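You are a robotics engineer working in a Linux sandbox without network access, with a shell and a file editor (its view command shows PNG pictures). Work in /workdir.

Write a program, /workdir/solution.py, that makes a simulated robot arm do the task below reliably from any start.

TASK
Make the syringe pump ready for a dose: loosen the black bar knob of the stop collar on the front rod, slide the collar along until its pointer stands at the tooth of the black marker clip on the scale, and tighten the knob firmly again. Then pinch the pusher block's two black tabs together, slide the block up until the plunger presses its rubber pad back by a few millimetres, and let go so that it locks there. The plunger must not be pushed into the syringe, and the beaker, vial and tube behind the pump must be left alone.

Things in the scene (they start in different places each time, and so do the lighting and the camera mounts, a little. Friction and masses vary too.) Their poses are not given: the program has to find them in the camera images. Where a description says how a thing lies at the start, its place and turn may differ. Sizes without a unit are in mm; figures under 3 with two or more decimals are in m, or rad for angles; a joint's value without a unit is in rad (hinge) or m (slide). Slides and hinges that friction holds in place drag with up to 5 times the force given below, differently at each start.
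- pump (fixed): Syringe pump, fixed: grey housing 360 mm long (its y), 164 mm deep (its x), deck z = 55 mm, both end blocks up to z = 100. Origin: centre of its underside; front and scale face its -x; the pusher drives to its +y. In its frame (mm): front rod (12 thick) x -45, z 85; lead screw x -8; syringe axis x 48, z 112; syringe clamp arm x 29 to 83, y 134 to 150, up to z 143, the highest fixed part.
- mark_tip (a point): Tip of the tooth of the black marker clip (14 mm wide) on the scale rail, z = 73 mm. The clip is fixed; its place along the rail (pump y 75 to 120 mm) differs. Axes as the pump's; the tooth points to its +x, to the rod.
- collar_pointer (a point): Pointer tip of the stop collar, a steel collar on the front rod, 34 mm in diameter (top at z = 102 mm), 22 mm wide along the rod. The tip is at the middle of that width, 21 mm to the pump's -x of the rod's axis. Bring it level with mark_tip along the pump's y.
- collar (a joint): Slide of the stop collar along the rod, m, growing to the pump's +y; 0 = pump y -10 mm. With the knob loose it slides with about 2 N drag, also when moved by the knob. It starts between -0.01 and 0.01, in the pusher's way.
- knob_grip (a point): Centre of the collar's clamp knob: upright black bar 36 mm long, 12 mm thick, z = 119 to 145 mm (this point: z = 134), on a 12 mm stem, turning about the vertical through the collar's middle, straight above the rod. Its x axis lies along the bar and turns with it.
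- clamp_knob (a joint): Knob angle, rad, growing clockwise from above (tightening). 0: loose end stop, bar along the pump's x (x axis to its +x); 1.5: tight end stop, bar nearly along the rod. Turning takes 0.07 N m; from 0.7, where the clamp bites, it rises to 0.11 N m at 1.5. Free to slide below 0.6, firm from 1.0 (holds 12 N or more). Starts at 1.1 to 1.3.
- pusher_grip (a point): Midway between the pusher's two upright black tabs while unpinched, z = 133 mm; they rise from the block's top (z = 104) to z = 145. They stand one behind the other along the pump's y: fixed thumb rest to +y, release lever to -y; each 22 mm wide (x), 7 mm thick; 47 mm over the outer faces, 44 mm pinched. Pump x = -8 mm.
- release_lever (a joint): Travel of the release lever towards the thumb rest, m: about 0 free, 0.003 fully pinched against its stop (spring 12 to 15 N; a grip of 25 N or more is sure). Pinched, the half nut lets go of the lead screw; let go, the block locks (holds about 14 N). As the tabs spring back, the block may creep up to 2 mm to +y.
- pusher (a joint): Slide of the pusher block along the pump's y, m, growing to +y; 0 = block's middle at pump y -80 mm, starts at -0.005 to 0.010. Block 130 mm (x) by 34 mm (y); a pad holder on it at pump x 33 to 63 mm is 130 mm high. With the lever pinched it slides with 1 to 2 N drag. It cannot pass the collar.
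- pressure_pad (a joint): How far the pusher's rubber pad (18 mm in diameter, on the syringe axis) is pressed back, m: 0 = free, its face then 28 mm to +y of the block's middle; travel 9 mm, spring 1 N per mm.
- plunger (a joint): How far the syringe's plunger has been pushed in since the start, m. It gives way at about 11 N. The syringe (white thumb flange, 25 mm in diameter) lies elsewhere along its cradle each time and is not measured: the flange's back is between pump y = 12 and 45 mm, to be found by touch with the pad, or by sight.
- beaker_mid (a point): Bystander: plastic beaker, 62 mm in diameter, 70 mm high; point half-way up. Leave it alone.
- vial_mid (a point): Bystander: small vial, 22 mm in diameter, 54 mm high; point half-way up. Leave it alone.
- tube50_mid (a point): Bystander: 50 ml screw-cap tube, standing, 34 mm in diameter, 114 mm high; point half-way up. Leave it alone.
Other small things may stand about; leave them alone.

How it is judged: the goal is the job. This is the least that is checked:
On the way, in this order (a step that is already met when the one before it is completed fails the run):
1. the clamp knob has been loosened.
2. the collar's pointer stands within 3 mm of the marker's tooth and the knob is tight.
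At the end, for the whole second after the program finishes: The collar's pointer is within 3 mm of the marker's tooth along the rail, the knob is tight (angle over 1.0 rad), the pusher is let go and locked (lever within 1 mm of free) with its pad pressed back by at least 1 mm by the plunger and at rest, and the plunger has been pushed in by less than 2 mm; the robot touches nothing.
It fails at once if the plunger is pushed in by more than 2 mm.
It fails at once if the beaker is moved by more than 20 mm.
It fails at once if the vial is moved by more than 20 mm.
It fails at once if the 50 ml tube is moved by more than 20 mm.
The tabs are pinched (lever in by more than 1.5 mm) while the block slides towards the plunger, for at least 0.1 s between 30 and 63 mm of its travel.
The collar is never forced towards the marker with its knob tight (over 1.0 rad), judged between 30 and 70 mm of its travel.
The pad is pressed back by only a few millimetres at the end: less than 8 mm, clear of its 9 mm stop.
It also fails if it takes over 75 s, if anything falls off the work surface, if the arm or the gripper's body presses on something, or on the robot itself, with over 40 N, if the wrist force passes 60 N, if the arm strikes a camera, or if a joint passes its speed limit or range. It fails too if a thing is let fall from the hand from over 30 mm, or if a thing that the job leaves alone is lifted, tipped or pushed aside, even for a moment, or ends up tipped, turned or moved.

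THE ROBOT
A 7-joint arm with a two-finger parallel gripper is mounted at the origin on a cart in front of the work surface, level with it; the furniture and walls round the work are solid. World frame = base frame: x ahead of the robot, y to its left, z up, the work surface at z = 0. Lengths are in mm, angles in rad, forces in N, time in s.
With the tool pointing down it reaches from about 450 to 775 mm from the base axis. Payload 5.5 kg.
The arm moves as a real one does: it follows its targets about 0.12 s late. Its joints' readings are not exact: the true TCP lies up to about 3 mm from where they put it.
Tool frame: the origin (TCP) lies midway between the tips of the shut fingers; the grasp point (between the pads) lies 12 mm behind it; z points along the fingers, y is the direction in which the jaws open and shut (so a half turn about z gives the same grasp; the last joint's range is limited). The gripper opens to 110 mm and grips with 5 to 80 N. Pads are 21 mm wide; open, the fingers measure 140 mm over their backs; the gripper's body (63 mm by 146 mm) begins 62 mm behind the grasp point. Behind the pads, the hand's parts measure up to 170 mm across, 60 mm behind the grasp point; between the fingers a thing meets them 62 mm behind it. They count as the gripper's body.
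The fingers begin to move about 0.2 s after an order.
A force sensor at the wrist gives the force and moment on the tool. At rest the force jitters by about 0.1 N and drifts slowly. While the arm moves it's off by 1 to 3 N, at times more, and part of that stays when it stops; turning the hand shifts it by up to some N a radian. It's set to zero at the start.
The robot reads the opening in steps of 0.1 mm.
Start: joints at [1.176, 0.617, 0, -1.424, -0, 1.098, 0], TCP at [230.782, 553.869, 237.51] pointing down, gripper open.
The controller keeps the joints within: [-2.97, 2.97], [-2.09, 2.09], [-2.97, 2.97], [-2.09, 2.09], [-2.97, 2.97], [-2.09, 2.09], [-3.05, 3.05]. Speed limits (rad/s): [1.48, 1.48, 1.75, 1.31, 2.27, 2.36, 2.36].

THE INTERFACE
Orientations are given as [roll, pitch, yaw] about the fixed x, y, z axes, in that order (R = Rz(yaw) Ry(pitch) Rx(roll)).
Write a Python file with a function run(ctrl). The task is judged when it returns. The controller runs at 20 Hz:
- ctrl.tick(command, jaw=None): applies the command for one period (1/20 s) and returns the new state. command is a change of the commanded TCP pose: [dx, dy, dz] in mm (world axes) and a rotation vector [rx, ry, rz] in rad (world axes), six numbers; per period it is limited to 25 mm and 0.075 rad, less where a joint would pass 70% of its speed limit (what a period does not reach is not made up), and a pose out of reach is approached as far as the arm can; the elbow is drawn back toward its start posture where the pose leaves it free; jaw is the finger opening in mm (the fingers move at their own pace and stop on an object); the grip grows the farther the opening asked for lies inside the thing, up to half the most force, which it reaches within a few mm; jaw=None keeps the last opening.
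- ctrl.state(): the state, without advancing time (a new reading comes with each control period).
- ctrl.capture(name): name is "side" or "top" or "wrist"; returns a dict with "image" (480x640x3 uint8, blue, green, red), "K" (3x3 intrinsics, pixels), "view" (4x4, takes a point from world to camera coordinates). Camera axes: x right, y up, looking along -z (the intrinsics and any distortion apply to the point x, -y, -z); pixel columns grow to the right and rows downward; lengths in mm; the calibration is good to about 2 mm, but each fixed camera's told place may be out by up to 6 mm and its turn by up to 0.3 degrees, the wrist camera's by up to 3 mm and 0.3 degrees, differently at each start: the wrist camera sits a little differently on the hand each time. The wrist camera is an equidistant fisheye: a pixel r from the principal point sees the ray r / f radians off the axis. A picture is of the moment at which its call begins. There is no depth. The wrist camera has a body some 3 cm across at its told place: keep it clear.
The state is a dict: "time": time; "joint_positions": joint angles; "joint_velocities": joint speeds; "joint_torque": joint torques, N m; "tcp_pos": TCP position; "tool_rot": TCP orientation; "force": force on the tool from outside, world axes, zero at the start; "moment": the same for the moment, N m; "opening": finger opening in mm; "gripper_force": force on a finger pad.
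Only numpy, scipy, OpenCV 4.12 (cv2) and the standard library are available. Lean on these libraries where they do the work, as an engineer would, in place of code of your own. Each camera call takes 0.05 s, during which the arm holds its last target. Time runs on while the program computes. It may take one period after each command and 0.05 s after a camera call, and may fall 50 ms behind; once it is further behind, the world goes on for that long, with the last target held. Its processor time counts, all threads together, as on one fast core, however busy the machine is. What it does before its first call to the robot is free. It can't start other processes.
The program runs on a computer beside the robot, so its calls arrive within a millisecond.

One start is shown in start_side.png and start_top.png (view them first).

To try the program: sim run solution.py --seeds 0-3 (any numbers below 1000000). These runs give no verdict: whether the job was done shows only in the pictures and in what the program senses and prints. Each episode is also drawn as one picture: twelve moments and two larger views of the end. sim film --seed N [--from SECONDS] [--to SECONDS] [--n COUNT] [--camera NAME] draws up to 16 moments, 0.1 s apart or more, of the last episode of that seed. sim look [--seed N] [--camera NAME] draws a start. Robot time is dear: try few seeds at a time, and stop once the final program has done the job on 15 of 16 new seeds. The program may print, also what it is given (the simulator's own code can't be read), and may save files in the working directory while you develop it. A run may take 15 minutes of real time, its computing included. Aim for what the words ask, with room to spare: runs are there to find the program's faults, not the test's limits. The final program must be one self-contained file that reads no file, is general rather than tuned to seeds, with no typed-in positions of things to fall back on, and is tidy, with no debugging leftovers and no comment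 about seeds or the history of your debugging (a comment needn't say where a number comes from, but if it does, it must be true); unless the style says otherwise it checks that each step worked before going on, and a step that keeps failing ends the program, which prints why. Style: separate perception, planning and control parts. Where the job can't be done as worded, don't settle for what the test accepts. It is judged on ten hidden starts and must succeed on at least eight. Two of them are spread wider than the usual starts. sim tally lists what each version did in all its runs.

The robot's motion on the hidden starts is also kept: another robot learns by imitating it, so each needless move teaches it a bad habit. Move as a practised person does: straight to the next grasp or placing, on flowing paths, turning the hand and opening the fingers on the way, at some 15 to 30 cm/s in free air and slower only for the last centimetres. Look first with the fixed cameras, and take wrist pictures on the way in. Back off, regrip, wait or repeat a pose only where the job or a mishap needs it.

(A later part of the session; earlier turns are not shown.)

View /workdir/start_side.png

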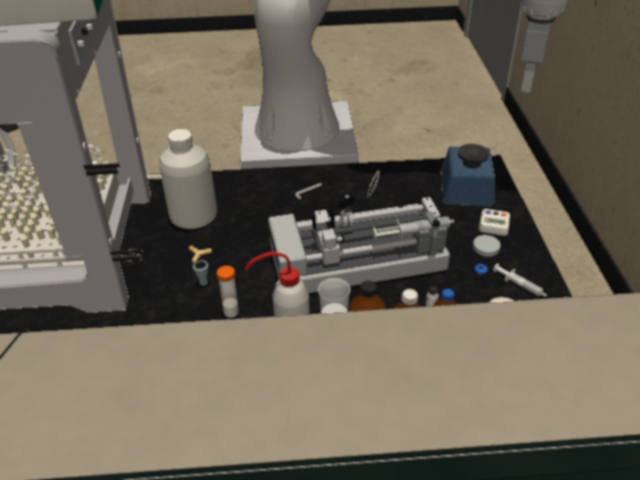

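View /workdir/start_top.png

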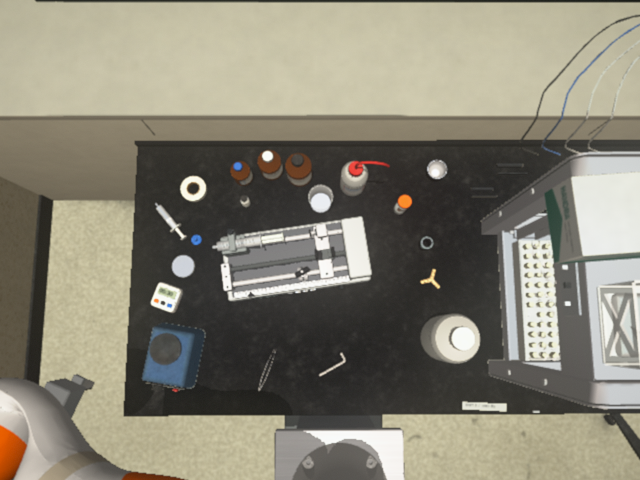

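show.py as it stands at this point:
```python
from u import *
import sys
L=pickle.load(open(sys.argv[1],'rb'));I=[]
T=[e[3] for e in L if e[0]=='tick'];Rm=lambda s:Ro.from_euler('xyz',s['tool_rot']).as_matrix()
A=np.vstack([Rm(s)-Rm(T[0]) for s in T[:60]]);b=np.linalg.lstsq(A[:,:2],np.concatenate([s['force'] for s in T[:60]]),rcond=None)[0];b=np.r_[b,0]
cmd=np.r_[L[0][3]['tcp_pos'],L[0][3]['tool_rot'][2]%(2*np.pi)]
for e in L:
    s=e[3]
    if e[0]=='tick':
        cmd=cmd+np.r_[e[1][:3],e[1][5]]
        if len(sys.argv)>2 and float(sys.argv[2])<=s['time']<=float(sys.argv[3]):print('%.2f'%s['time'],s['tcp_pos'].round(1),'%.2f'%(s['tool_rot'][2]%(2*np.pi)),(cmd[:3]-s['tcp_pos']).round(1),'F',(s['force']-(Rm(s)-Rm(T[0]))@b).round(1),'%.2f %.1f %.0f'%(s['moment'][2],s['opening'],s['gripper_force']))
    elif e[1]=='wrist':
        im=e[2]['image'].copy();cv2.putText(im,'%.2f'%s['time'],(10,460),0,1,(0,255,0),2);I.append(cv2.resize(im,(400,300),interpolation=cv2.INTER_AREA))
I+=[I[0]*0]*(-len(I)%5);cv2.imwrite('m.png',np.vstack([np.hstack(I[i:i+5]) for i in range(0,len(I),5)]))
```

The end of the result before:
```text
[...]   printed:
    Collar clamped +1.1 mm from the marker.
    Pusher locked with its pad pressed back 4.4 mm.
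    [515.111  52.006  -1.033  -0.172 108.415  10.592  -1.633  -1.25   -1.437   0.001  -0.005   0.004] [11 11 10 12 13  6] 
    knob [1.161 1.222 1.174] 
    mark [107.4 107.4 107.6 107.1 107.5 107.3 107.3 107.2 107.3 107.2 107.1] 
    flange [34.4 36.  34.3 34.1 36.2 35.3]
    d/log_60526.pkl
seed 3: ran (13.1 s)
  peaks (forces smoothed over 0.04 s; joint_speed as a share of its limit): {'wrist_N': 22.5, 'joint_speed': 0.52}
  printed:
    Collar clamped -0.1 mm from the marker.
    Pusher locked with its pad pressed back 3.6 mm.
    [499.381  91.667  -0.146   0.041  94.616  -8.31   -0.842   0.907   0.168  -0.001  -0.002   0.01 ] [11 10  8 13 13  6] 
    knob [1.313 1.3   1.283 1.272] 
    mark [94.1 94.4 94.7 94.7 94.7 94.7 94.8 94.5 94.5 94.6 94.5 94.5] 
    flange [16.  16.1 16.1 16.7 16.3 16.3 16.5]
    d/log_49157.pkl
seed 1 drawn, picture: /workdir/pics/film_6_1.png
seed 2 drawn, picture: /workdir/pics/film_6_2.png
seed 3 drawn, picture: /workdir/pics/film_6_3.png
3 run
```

```bash
cd /workdir; python3 show.py d/log_60526.pkl 3.3 8 | awk 'NR%2==0'; echo; python3 show.py d/log_47925.pkl 1.8 7.8
```

View /workdir/m.png

```text
3.35 [471.3  50.7 134.6] 1.79 [ 0.   0.  -9.4] F [ 1.2 -1.2 -0.2] 0.01 39.9 0
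3.45 [471.2  50.7 126.8] 1.79 [ 0.1  0.1 -5.6] F [ 0.1  0.3 -0.6] 0.01 39.9 0
3.55 [471.2  50.7 122.4] 1.79 [ 0.1  0.  -1.7] F [ 0.7 -0.3 -0.6] 0.01 39.9 0
3.65 [471.2  50.7 121. ] 1.80 [ 0.1  0.  -0.3] F [ 0.5 -0.7  0.1] 0.01 39.9 0
3.75 [471.3  50.8 120.7] 1.80 [ 0. -0. -0.] F [ 0.3 -0.3  0.4] 0.00 30.9 0
3.85 [470.   50.5 120.6] 1.80 [1.2 0.2 0.1] F [-18.4  -6.1  25. ] 0.13 12.0 40
3.95 [470.   50.5 120.7] 1.80 [0.8 0.1 0.3] F [-16.7  -4.7  17. ] 0.12 12.0 40
4.05 [469.8  50.5 120.8] 1.81 [0.6 0.  0.3] F [-11.1  -3.5   6.6] -0.09 12.0 40
4.15 [469.6  50.4 120.8] 1.86 [ 0.6 -0.   0.3] F [-9.  -1.6  0.1] -0.09 11.8 40
4.25 [469.4  50.4 120.8] 1.94 [ 0.5 -0.   0.3] F [-4.8 -0.1 -4.3] -0.08 11.8 40
4.35 [469.3  50.4 120.8] 2.04 [ 0.5 -0.   0.3] F [-4.2  0.5 -7.5] -0.07 11.8 40
4.45 [469.3  50.4 120.8] 2.14 [0.5 0.  0.2] F [-3.4  1.3 -5.9] -0.07 11.8 40
4.55 [469.2  50.4 120.7] 2.24 [0.4 0.  0.2] F [-3.5  0.7 -4.4] -0.07 11.8 40
4.65 [469.2  50.4 120.7] 2.34 [0.4 0.  0.2] F [-3.1 -0.6 -1.5] -0.08 11.8 40
4.75 [469.1  50.4 120.7] 2.44 [0.4 0.  0.2] F [-2.4 -0.1 -1. ] -0.06 11.8 40
4.85 [469.1  50.4 120.7] 2.54 [0.3 0.  0.1] F [-2.9  0.8 -1.3] -0.06 11.8 40
4.95 [469.1  50.4 120.8] 2.62 [0.3 0.  0.1] F [-3.  -0.2 -1.1] -0.05 11.8 40
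5.05 [469.   50.4 120.8] 2.66 [0.4 0.9 0.1] F [-3.  -0.4 -1.2] -0.05 11.8 40
5.15 [469.2  51.7 120.8] 2.67 [1.3 6.  0.1] F [-3.2 -3.4 -0.8] -0.05 11.8 40
5.25 [470.2  57.4 120.8] 2.67 [ 2.7 14.8  0.1] F [-2.1 -4.2 -0.2] -0.05 11.8 40
5.40 [472.8  72.9 120.8] 2.67 [ 1.5 14.7  0.2] F [ 1.5 -3.1 -4.7] -0.03 11.8 40
5.50 [474.7  85.3 120.9] 2.67 [ 1.4 15.   0.1] F [  8.9  -4.9 -13.5] -0.01 11.8 40
5.65 [478.  104.4 120.9] 2.67 [ 1.  13.8 -0.1] F [ 15.7  -4.5 -16.5] -0.05 11.8 40
5.75 [480.  115.8 120.9] 2.67 [ 1.2 15.2 -0.2] F [ 18.4  -6.7 -14.9] -0.03 11.8 40
5.85 [482.3 128.6 120.8] 2.67 [ 1.4 15.1 -0.3] F [ 16.7  -7.  -10.9] -0.04 11.8 40
5.95 [484.7 141.3 120.8] 2.67 [ 1.4 14.  -0.3] F [14.7 -5.5 -7. ] -0.06 11.8 40
6.05 [486.9 152.7 120.7] 2.67 [ 0.8  9.9 -0.3] F [12.  -3.4 -1.1] -0.06 11.8 40
6.15 [488.4 160.8 120.7] 2.67 [ 0.3  6.2 -0.3] F [10.9 -2.5  0.3] -0.05 11.8 40
6.25 [489.4 165.6 120.7] 2.67 [-0.3  2.  -0.3] F [ 9.2 -3.3  2.3] -0.06 11.8 40
6.35 [489.8 167.1 120.7] 2.66 [-0.4  0.4 -0.2] F [ 7.4 -1.9  3.2] 0.10 11.8 40
6.45 [489.9 167.3 120.7] 2.61 [-0.4  0.1 -0.2] F [ 6.4 -2.8  4.3] 0.12 11.8 40
6.55 [490.  167.3 120.7] 2.52 [-0.3  0.1 -0.2] F [ 5.8 -2.4  2.9] 0.11 11.8 40
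6.65 [490.1 167.3 120.7] 2.43 [-0.3 -0.  -0.1] F [ 3.7 -2.3  0.8] 0.11 11.8 40
6.75 [490.1 167.3 120.7] 2.33 [-0.3 -0.  -0.1] F [ 5.3 -0.1  1.3] 0.11 11.8 40
6.85 [490.2 167.3 120.7] 2.23 [-0.2 -0.  -0.1] F [ 4.1 -0.5  2.1] 0.12 11.8 40
6.95 [490.3 167.3 120.7] 2.13 [-0.2 -0.  -0.1] F [ 2.9 -0.5  3. ] 0.16 11.8 40
7.05 [490.3 167.3 120.7] 2.03 [-0.2 -0.  -0.1] F [2.2 0.2 3.5] 0.23 11.8 40
7.15 [490.4 167.3 120.7] 1.93 [-0.2 -0.  -0.1] F [ 3.4 -1.   5. ] 0.28 11.8 40
7.25 [490.5 167.3 120.8] 1.83 [-0.2 -0.  -0.1] F [ 1.3 -1.7  5.3] 0.35 11.8 40
7.35 [490.5 167.2 120.8] 1.74 [-0.2 -0.  -0.1] F [ 0.4 -1.   4.4] 0.40 11.8 40
7.45 [490.5 167.2 120.9] 1.68 [-0.2 -0.  -0.1] F [ 1.9 -1.8  4.2] 0.44 11.8 40
7.60 [490.6 167.2 120.9] 1.65 [-0.2 -0.  -0.1] F [ 2.1 -1.2  2.9] 0.45 11.8 40
7.70 [490.6 167.2 120.9] 1.65 [-0.3 -0.  -0.1] F [ 2.  -0.8  2.7] 0.46 11.8 40
7.80 [490.4 167.2 120.8] 1.65 [-0.  -0.   1.1] F [ 0.1 -0.4 -0.3] 0.01 37.8 0
7.90 [490.3 167.2 122.1] 1.65 [ 0.1 -0.1  5.6] F [-0.6 -1.1 -1.1] 0.00 69.6 0
8.00 [490.2 167.  127.6] 1.67 [ 0.2 -1.1 12.1] F [ 0.2  0.1 -0.3] 0.01 75.2 0

1.85 [400.7 199.8 206.2] 2.89 [ 13.4 -28.1  -2.6] F [0.8 0.4 3.7] 0.05 39.9 0
1.90 [406.  189.1 205.2] 2.85 [ 14.4 -30.6  -2.7] F [-0.7  2.9  2.2] 0.06 39.9 0
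1.95 [412.4 176.1 204. ] 2.80 [ 16.5 -35.4  -3.2] F [ 1.5  2.7 -1. ] 0.07 39.9 0
2.05 [424.7 150.2 201.7] 2.70 [ 12.4 -26.8  -2.6] F [-0.5 -0.6  0.7] 0.07 39.9 0
2.10 [429.7 139.8 200.6] 2.66 [ 13.3 -28.7  -2.7] F [-1.1  1.8 -0.6] 0.08 39.9 0
2.15 [435.5 127.6 199.4] 2.61 [ 15.6 -33.6  -3.3] F [-0.4  3.9 -0.5] 0.08 39.9 0
2.25 [447.1 103.1 197. ] 2.52 [ 11.9 -25.9  -2.9] F [ 2.2 -0.2 -0.7] 0.08 39.9 0
2.30 [451.9  93.1 195.9] 2.48 [ 12.8 -27.9  -3.4] F [0.9 2.1 0.7] 0.09 39.9 0
2.35 [457.6  81.3 194.4] 2.43 [ 14.9 -32.4  -5.1] F [-0.9  1.9  2. ] 0.09 39.9 0
2.45 [468.6  57.6 190.8] 2.33 [ 10.2 -22.4  -5.6] F [-0.1 -3.4  1.2] 0.09 39.9 0
2.50 [472.8  48.7 188.8] 2.29 [  9.7 -21.4  -7.1] F [0.9 1.1 1. ] 0.11 39.9 0
2.55 [477.3  39.3 185.9] 2.25 [  9.2 -20.2 -10.2] F [-0.1 -0.4 -0.1] 0.11 39.9 0
2.65 [484.1  24.3 178.6] 2.19 [ 4.2 -9.3 -9.9] F [ 1.  -1.9  1.8] 0.11 39.9 0
2.70 [486.1  20.1 174.8] 2.18 [  2.4  -5.5 -11.7] F [ 0.6 -3.1  2.3] 0.10 39.9 0
2.75 [487.4  17.2 169.9] 2.17 [  1.   -2.6 -17.1] F [ 0.1 -2.4  3.4] 0.10 39.9 0
2.85 [488.2  15.1 157.5] 2.17 [  0.2  -0.4 -15.9] F [ 0.  -1.   0.9] 0.11 39.9 0
2.90 [488.6  14.8 151.6] 2.17 [ -0.   -0.1 -15.9] F [-0.7 -0.5  1.2] 0.12 39.9 0
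2.95 [488.6  14.7 144.6] 2.17 [ -0.1  -0.  -13.6] F [-1.8 -1.2 -0.3] 0.12 39.9 0
3.00 [488.5  14.7 138.4] 2.17 [  0.  -0. -11.] F [-1.2 -1.1 -1.5] 0.12 39.9 0
3.05 [488.5  14.7 133.3] 2.17 [ 0.1  0.  -8.8] F [-0.4 -1.8 -1.7] 0.10 39.9 0
3.10 [488.5  14.7 129.2] 2.17 [ 0.1  0.  -6.9] F [-0.4 -0.9 -1.2] 0.11 39.9 0
3.15 [488.5  14.7 126. ] 2.17 [ 0.1  0.  -4.9] F [ 0.1 -0.4 -0.2] 0.11 39.9 0
3.20 [488.5  14.7 123.7] 2.17 [ 0.1  0.  -2.8] F [ 0.6 -0.7 -1.6] 0.12 39.9 0
3.25 [488.4  14.7 122.2] 2.17 [ 0.1  0.  -1.3] F [ 0.2 -0.1 -1.1] 0.11 39.9 0
3.30 [488.5  14.7 121.4] 2.17 [ 0.1  0.  -0.6] F [-0.2 -0.6 -0.5] 0.11 39.9 0
3.35 [488.5  14.7 121.1] 2.17 [ 0.1  0.  -0.2] F [-0.5 -0.9 -0.1] 0.11 39.9 0
3.40 [488.5  14.7 120.9] 2.17 [ 0.   0.  -0.1] F [-0.2 -0.7  0.2] 0.11 39.9 0
3.45 [488.5  14.7 120.9] 2.17 [ 0.  0. -0.] F [-0.3 -0.5  0.2] 0.11 30.9 0
3.50 [488.2  14.6 120.8] 2.17 [0.4 0.1 0. ] F [-39.3 -26.3  24.2] 0.38 14.5 24
3.55 [486.6  13.6 120.7] 2.17 [1.5 0.8 0.2] F [-29.2 -21.1  31.7] 0.42 12.2 40
3.60 [486.5  13.5 120.8] 2.17 [1.2 0.7 0.3] F [-27.6 -19.3  26. ] 0.41 12.2 40
3.65 [486.4  13.4 120.9] 2.17 [1.  0.5 0.4] F [-24.4 -17.6  20.2] 0.41 12.1 40
3.70 [486.2  13.3 120.9] 2.17 [0.9 0.4 0.4] F [-21.1 -15.5  14.1] 0.34 12.1 40
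3.75 [486.   13.2 121. ] 2.18 [0.9 0.3 0.4] F [-17.7 -12.8   8.9] 0.13 12.0 40
3.80 [485.7  13.2 121. ] 2.20 [0.9 0.3 0.5] F [-15.  -11.7   4.1] -0.02 12.0 40
3.85 [485.6  13.1 121. ] 2.23 [0.8 0.2 0.5] F [-12.9  -9.6  -0.7] -0.02 12.0 40
3.90 [485.5  13.  121. ] 2.27 [0.8 0.2 0.4] F [-12.2  -8.8  -3. ] -0.01 12.0 40
3.95 [485.4  12.9 121. ] 2.32 [0.8 0.2 0.4] F [-11.1  -8.3  -6.9] -0.01 12.0 40
4.00 [485.3  12.8 121. ] 2.36 [0.7 0.2 0.4] F [-9.2 -6.8 -6.7] -0.02 12.0 40
4.05 [485.2  12.7 121. ] 2.41 [0.7 0.2 0.4] F [-7.4 -5.5 -6.6] -0.03 12.0 40
4.10 [485.1  12.7 121. ] 2.46 [0.7 0.2 0.4] F [-7.5 -5.9 -7.3] -0.02 11.8 40
4.15 [485.   12.6 121. ] 2.51 [0.7 0.2 0.3] F [-6.2 -6.2 -6.3] -0.02 11.8 40
4.20 [485.   12.6 120.9] 2.56 [0.7 0.1 0.3] F [-6.5 -6.2 -6.4] -0.03 11.8 40
4.25 [484.9  12.5 120.9] 2.61 [0.7 0.1 0.3] F [-6.1 -6.5 -6.2] -0.03 11.8 40
4.30 [484.9  12.4 120.9] 2.66 [0.6 0.1 0.3] F [-5.  -5.  -4.6] -0.04 11.8 40
4.35 [484.8  12.3 120.9] 2.71 [0.6 0.1 0.3] F [-5.2 -5.7 -3. ] -0.03 11.8 40
4.40 [484.8  12.3 120.9] 2.76 [0.6 0.1 0.3] F [-6.2 -4.7 -1.5] -0.05 11.8 40
4.45 [484.7  12.2 120.9] 2.81 [0.6 0.1 0.3] F [-6.  -5.2 -1.3] -0.05 11.8 40
4.50 [484.7  12.2 120.9] 2.86 [0.5 0.1 0.2] F [-5.3 -4.5 -0.8] -0.05 11.8 40
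4.55 [484.7  12.1 120.9] 2.91 [0.5 0.1 0.2] F [-3.5 -5.  -0.4] -0.06 11.8 40
4.60 [484.7  12.  120.9] 2.96 [0.5 0.2 0.2] F [-3.8 -5.3 -0.5] -0.05 11.8 40
4.65 [484.6  11.9 120.9] 3.00 [0.5 0.1 0.2] F [-3.3 -5.9 -1.9] -0.05 11.8 40
4.70 [484.6  11.9 120.9] 3.02 [0.4 0.1 0.2] F [-3.4 -5.  -3. ] -0.04 11.8 40
4.75 [484.6  11.9 120.9] 3.04 [0.2 1.  0.2] F [-3.3 -3.9 -2.4] -0.05 11.8 40
4.80 [484.6  12.  121. ] 3.05 [-0.3  3.2  0.2] F [-2.6 -8.3 -2.7] -0.05 11.8 40
4.85 [484.4  12.9 120.9] 3.05 [-1.   6.3  0.1] F [-1.4 -9.4 -3. ] -0.06 11.8 40
4.90 [483.9  14.9 120.9] 3.05 [-1.8  9.8  0.1] F [-1.3 -9.9 -3.3] -0.06 11.8 40
4.95 [483.2  18.5 120.9] 3.05 [-3.  15.1  0.1] F [ -1.4 -11.8  -3.7] -0.06 11.8 40
5.05 [481.   29.  120.9] 3.05 [-3.  12.7  0.1] F [-0.9 -7.9 -3.5] -0.05 11.8 40
5.10 [479.9  33.7 120.9] 3.05 [-3.4 13.8  0.1] F [ 2.7 -8.6 -5.9] -0.02 11.8 40
5.15 [478.6  39.4 121. ] 3.05 [-3.6 14.2  0.1] F [ 5.3 -8.2 -8.5] 0.04 11.8 40
5.20 [477.3  45.4 121. ] 3.05 [-3.7 14.4  0.1] F [  6.9  -6.9 -10.7] 0.09 11.8 40
5.25 [476.1  51.5 121. ] 3.05 [-4.3 17.  -0. ] F [  9.3  -6.6 -13.6] 0.09 11.8 40
5.35 [473.5  63.8 121. ] 3.05 [-3.7 13.4 -0.1] F [ 10.6  -6.8 -10.9] 0.09 11.8 40
5.40 [472.5  68.8 121. ] 3.05 [-4.  14.6 -0.1] F [ 11.6  -8.1 -11.8] 0.09 11.8 40
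5.45 [471.2  74.9 121. ] 3.05 [-4.1 14.8 -0.2] F [ 13.1  -6.2 -10.4] 0.10 11.8 40
5.50 [469.9  81.2 121. ] 3.05 [-4.1 14.8 -0.2] F [12.5 -6.7 -8.5] 0.09 11.8 40
5.55 [468.6  87.5 120.9] 3.05 [-3.9 14.4 -0.2] F [13.9 -6.2 -6.3] 0.09 11.8 40
5.60 [467.4  93.7 120.9] 3.05 [-3.6 12.9 -0.2] F [12.2 -4.3 -6.2] 0.09 11.8 40
5.65 [466.3  99.4 120.9] 3.05 [-3.1 10.9 -0.3] F [12.7 -4.8 -4.9] 0.08 11.8 40
5.70 [465.3 104.3 120.9] 3.05 [-2.6  8.9 -0.3] F [10.4 -5.1 -3. ] 0.09 11.8 40
5.75 [464.5 108.3 120.9] 3.05 [-2.2  7.1 -0.3] F [10.1 -3.5 -0.9] 0.09 11.8 40
5.80 [463.9 111.5 120.9] 3.05 [-1.7  5.2 -0.3] F [ 9.5 -5.   0.7] 0.09 11.8 40
5.85 [463.4 113.9 120.9] 3.05 [-1.2  3.  -0.3] F [ 8.4 -4.9  1.8] 0.10 11.8 40
5.90 [463.2 115.4 120.9] 3.05 [-0.9  1.5 -0.2] F [ 7.3 -4.7  2.5] 0.10 11.8 40
5.95 [463.  116.1 120.9] 3.04 [-0.7  0.7 -0.2] F [ 6.6 -5.2  2.9] 0.10 11.8 40
6.00 [463.  116.4 120.9] 3.03 [-0.6  0.4 -0.2] F [ 5.8 -6.5  3.9] 0.10 11.8 40
6.05 [463.  116.5 120.8] 3.01 [-0.5  0.2 -0.2] F [ 6.7 -6.6  4.2] 0.11 11.8 40
6.10 [463.1 116.5 120.9] 2.98 [-0.5  0.1 -0.2] F [ 5.7 -4.4  3.4] 0.12 11.8 40
6.15 [463.1 116.5 120.8] 2.94 [-0.4  0.1 -0.2] F [ 5.8 -3.   2.5] 0.14 11.8 40
6.20 [463.2 116.5 120.9] 2.90 [-0.4  0.  -0.1] F [ 4.5 -1.3  2.4] 0.13 11.8 40
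6.25 [463.2 116.5 120.9] 2.85 [-0.4 -0.  -0.1] F [4.9 0.  2.6] 0.14 11.8 40
6.30 [463.2 116.5 120.8] 2.80 [-0.3 -0.1 -0.1] F [ 5.  -0.1  0.3] 0.15 11.8 40
6.35 [463.3 116.5 120.8] 2.75 [-0.3 -0.1 -0.1] F [ 3.7  0.7 -0.1] 0.17 11.8 40
6.40 [463.3 116.6 120.8] 2.70 [-0.3 -0.1 -0.1] F [4.4 2.8 0.8] 0.17 11.8 40
6.45 [463.3 116.6 120.8] 2.65 [-0.3 -0.1 -0.1] F [4.4 1.4 0.3] 0.17 11.8 40
6.50 [463.4 116.6 120.8] 2.60 [-0.3 -0.1 -0.1] F [ 4.4  1.5 -0.1] 0.18 11.8 40
6.55 [463.4 116.7 120.9] 2.55 [-0.3 -0.2 -0.1] F [3.4 3.8 2. ] 0.20 11.8 40
6.60 [463.5 116.7 120.9] 2.50 [-0.3 -0.2 -0.1] F [3.3 2.9 1.1] 0.23 11.8 40
6.65 [463.5 116.8 120.9] 2.45 [-0.3 -0.2 -0.1] F [3.4 1.9 2.4] 0.27 11.8 40
6.70 [463.6 116.8 120.9] 2.40 [-0.3 -0.2 -0.1] F [1.7 0.7 3.6] 0.31 11.8 40
6.75 [463.6 116.8 120.9] 2.35 [-0.3 -0.2 -0.1] F [3.8 2.7 3.8] 0.34 11.8 40
6.80 [463.7 116.9 120.9] 2.30 [-0.3 -0.2 -0.1] F [2.6 3.6 1.9] 0.38 11.8 40
6.85 [463.7 116.9 121. ] 2.25 [-0.4 -0.2 -0.2] F [3.3 3.6 2.7] 0.42 11.8 40
6.90 [463.8 116.9 121. ] 2.20 [-0.4 -0.2 -0.2] F [3.6 2.5 3.3] 0.46 11.8 40
6.95 [463.9 117.  121. ] 2.16 [-0.4 -0.2 -0.2] F [2.1 2.7 4.9] 0.49 12.0 40
7.00 [463.9 117.  121. ] 2.11 [-0.4 -0.2 -0.2] F [3.4 1.6 4.5] 0.51 12.0 40
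7.05 [464. 117. 121.] 2.08 [-0.4 -0.2 -0.2] F [4.4 1.5 3.9] 0.54 12.0 40
7.10 [464.  117.  121.1] 2.05 [-0.4 -0.1 -0.2] F [3.2 1.4 4.4] 0.57 12.0 40
7.20 [464.  117.  121.1] 2.03 [-0.5 -0.1 -0.2] F [3.  0.2 3.6] 0.57 12.0 40
7.25 [464.1 117.1 121.1] 2.03 [-0.5 -0.2 -0.2] F [3.4 0.6 3.4] 0.59 12.0 40
7.30 [464.1 117.1 121.1] 2.03 [-0.5 -0.2 -0.2] F [3.5 0.5 3.1] 0.58 12.0 40
7.35 [464.1 117.1 121.1] 2.03 [-0.5 -0.2 -0.2] F [3.3 0.7 3.3] 0.59 12.0 40
7.40 [463.7 117.  121. ] 2.03 [-0.2 -0.1 -0.1] F [-0.7 -1.2 -0.1] 0.13 21.0 0
7.45 [463.6 116.9 120.9] 2.03 [-0.  -0.   1.1] F [-0.4 -0.9 -0.2] 0.14 37.9 0
7.50 [463.5 116.9 121.2] 2.03 [ 0.1 -0.   2.7] F [-0.5 -1.  -0.1] 0.12 57.5 0
7.55 [463.5 116.9 122.2] 2.03 [ 0.1 -0.1  5.6] F [-0.9 -1.3 -1.1] 0.13 69.6 0
7.60 [463.5 116.8 124.3] 2.04 [ 0.3 -0.4  8.8] F [-0.5 -0.6 -1.7] 0.12 73.7 0
7.65 [463.5 116.7 127.7] 2.05 [ 0.6 -1.  12.1] F [-0.8 -1.5 -1.2] 0.12 75.2 0
7.70 [463.7 116.4 132.6] 2.06 [ 1.1 -2.1 15.2] F [-0.9 -1.1 -0.9] 0.11 75.7 0
7.75 [464.1 115.6 138.8] 2.09 [ 2.7 -5.7 20.5] F [-1.7 -1.3 -0.4] 0.10 75.9 0
```

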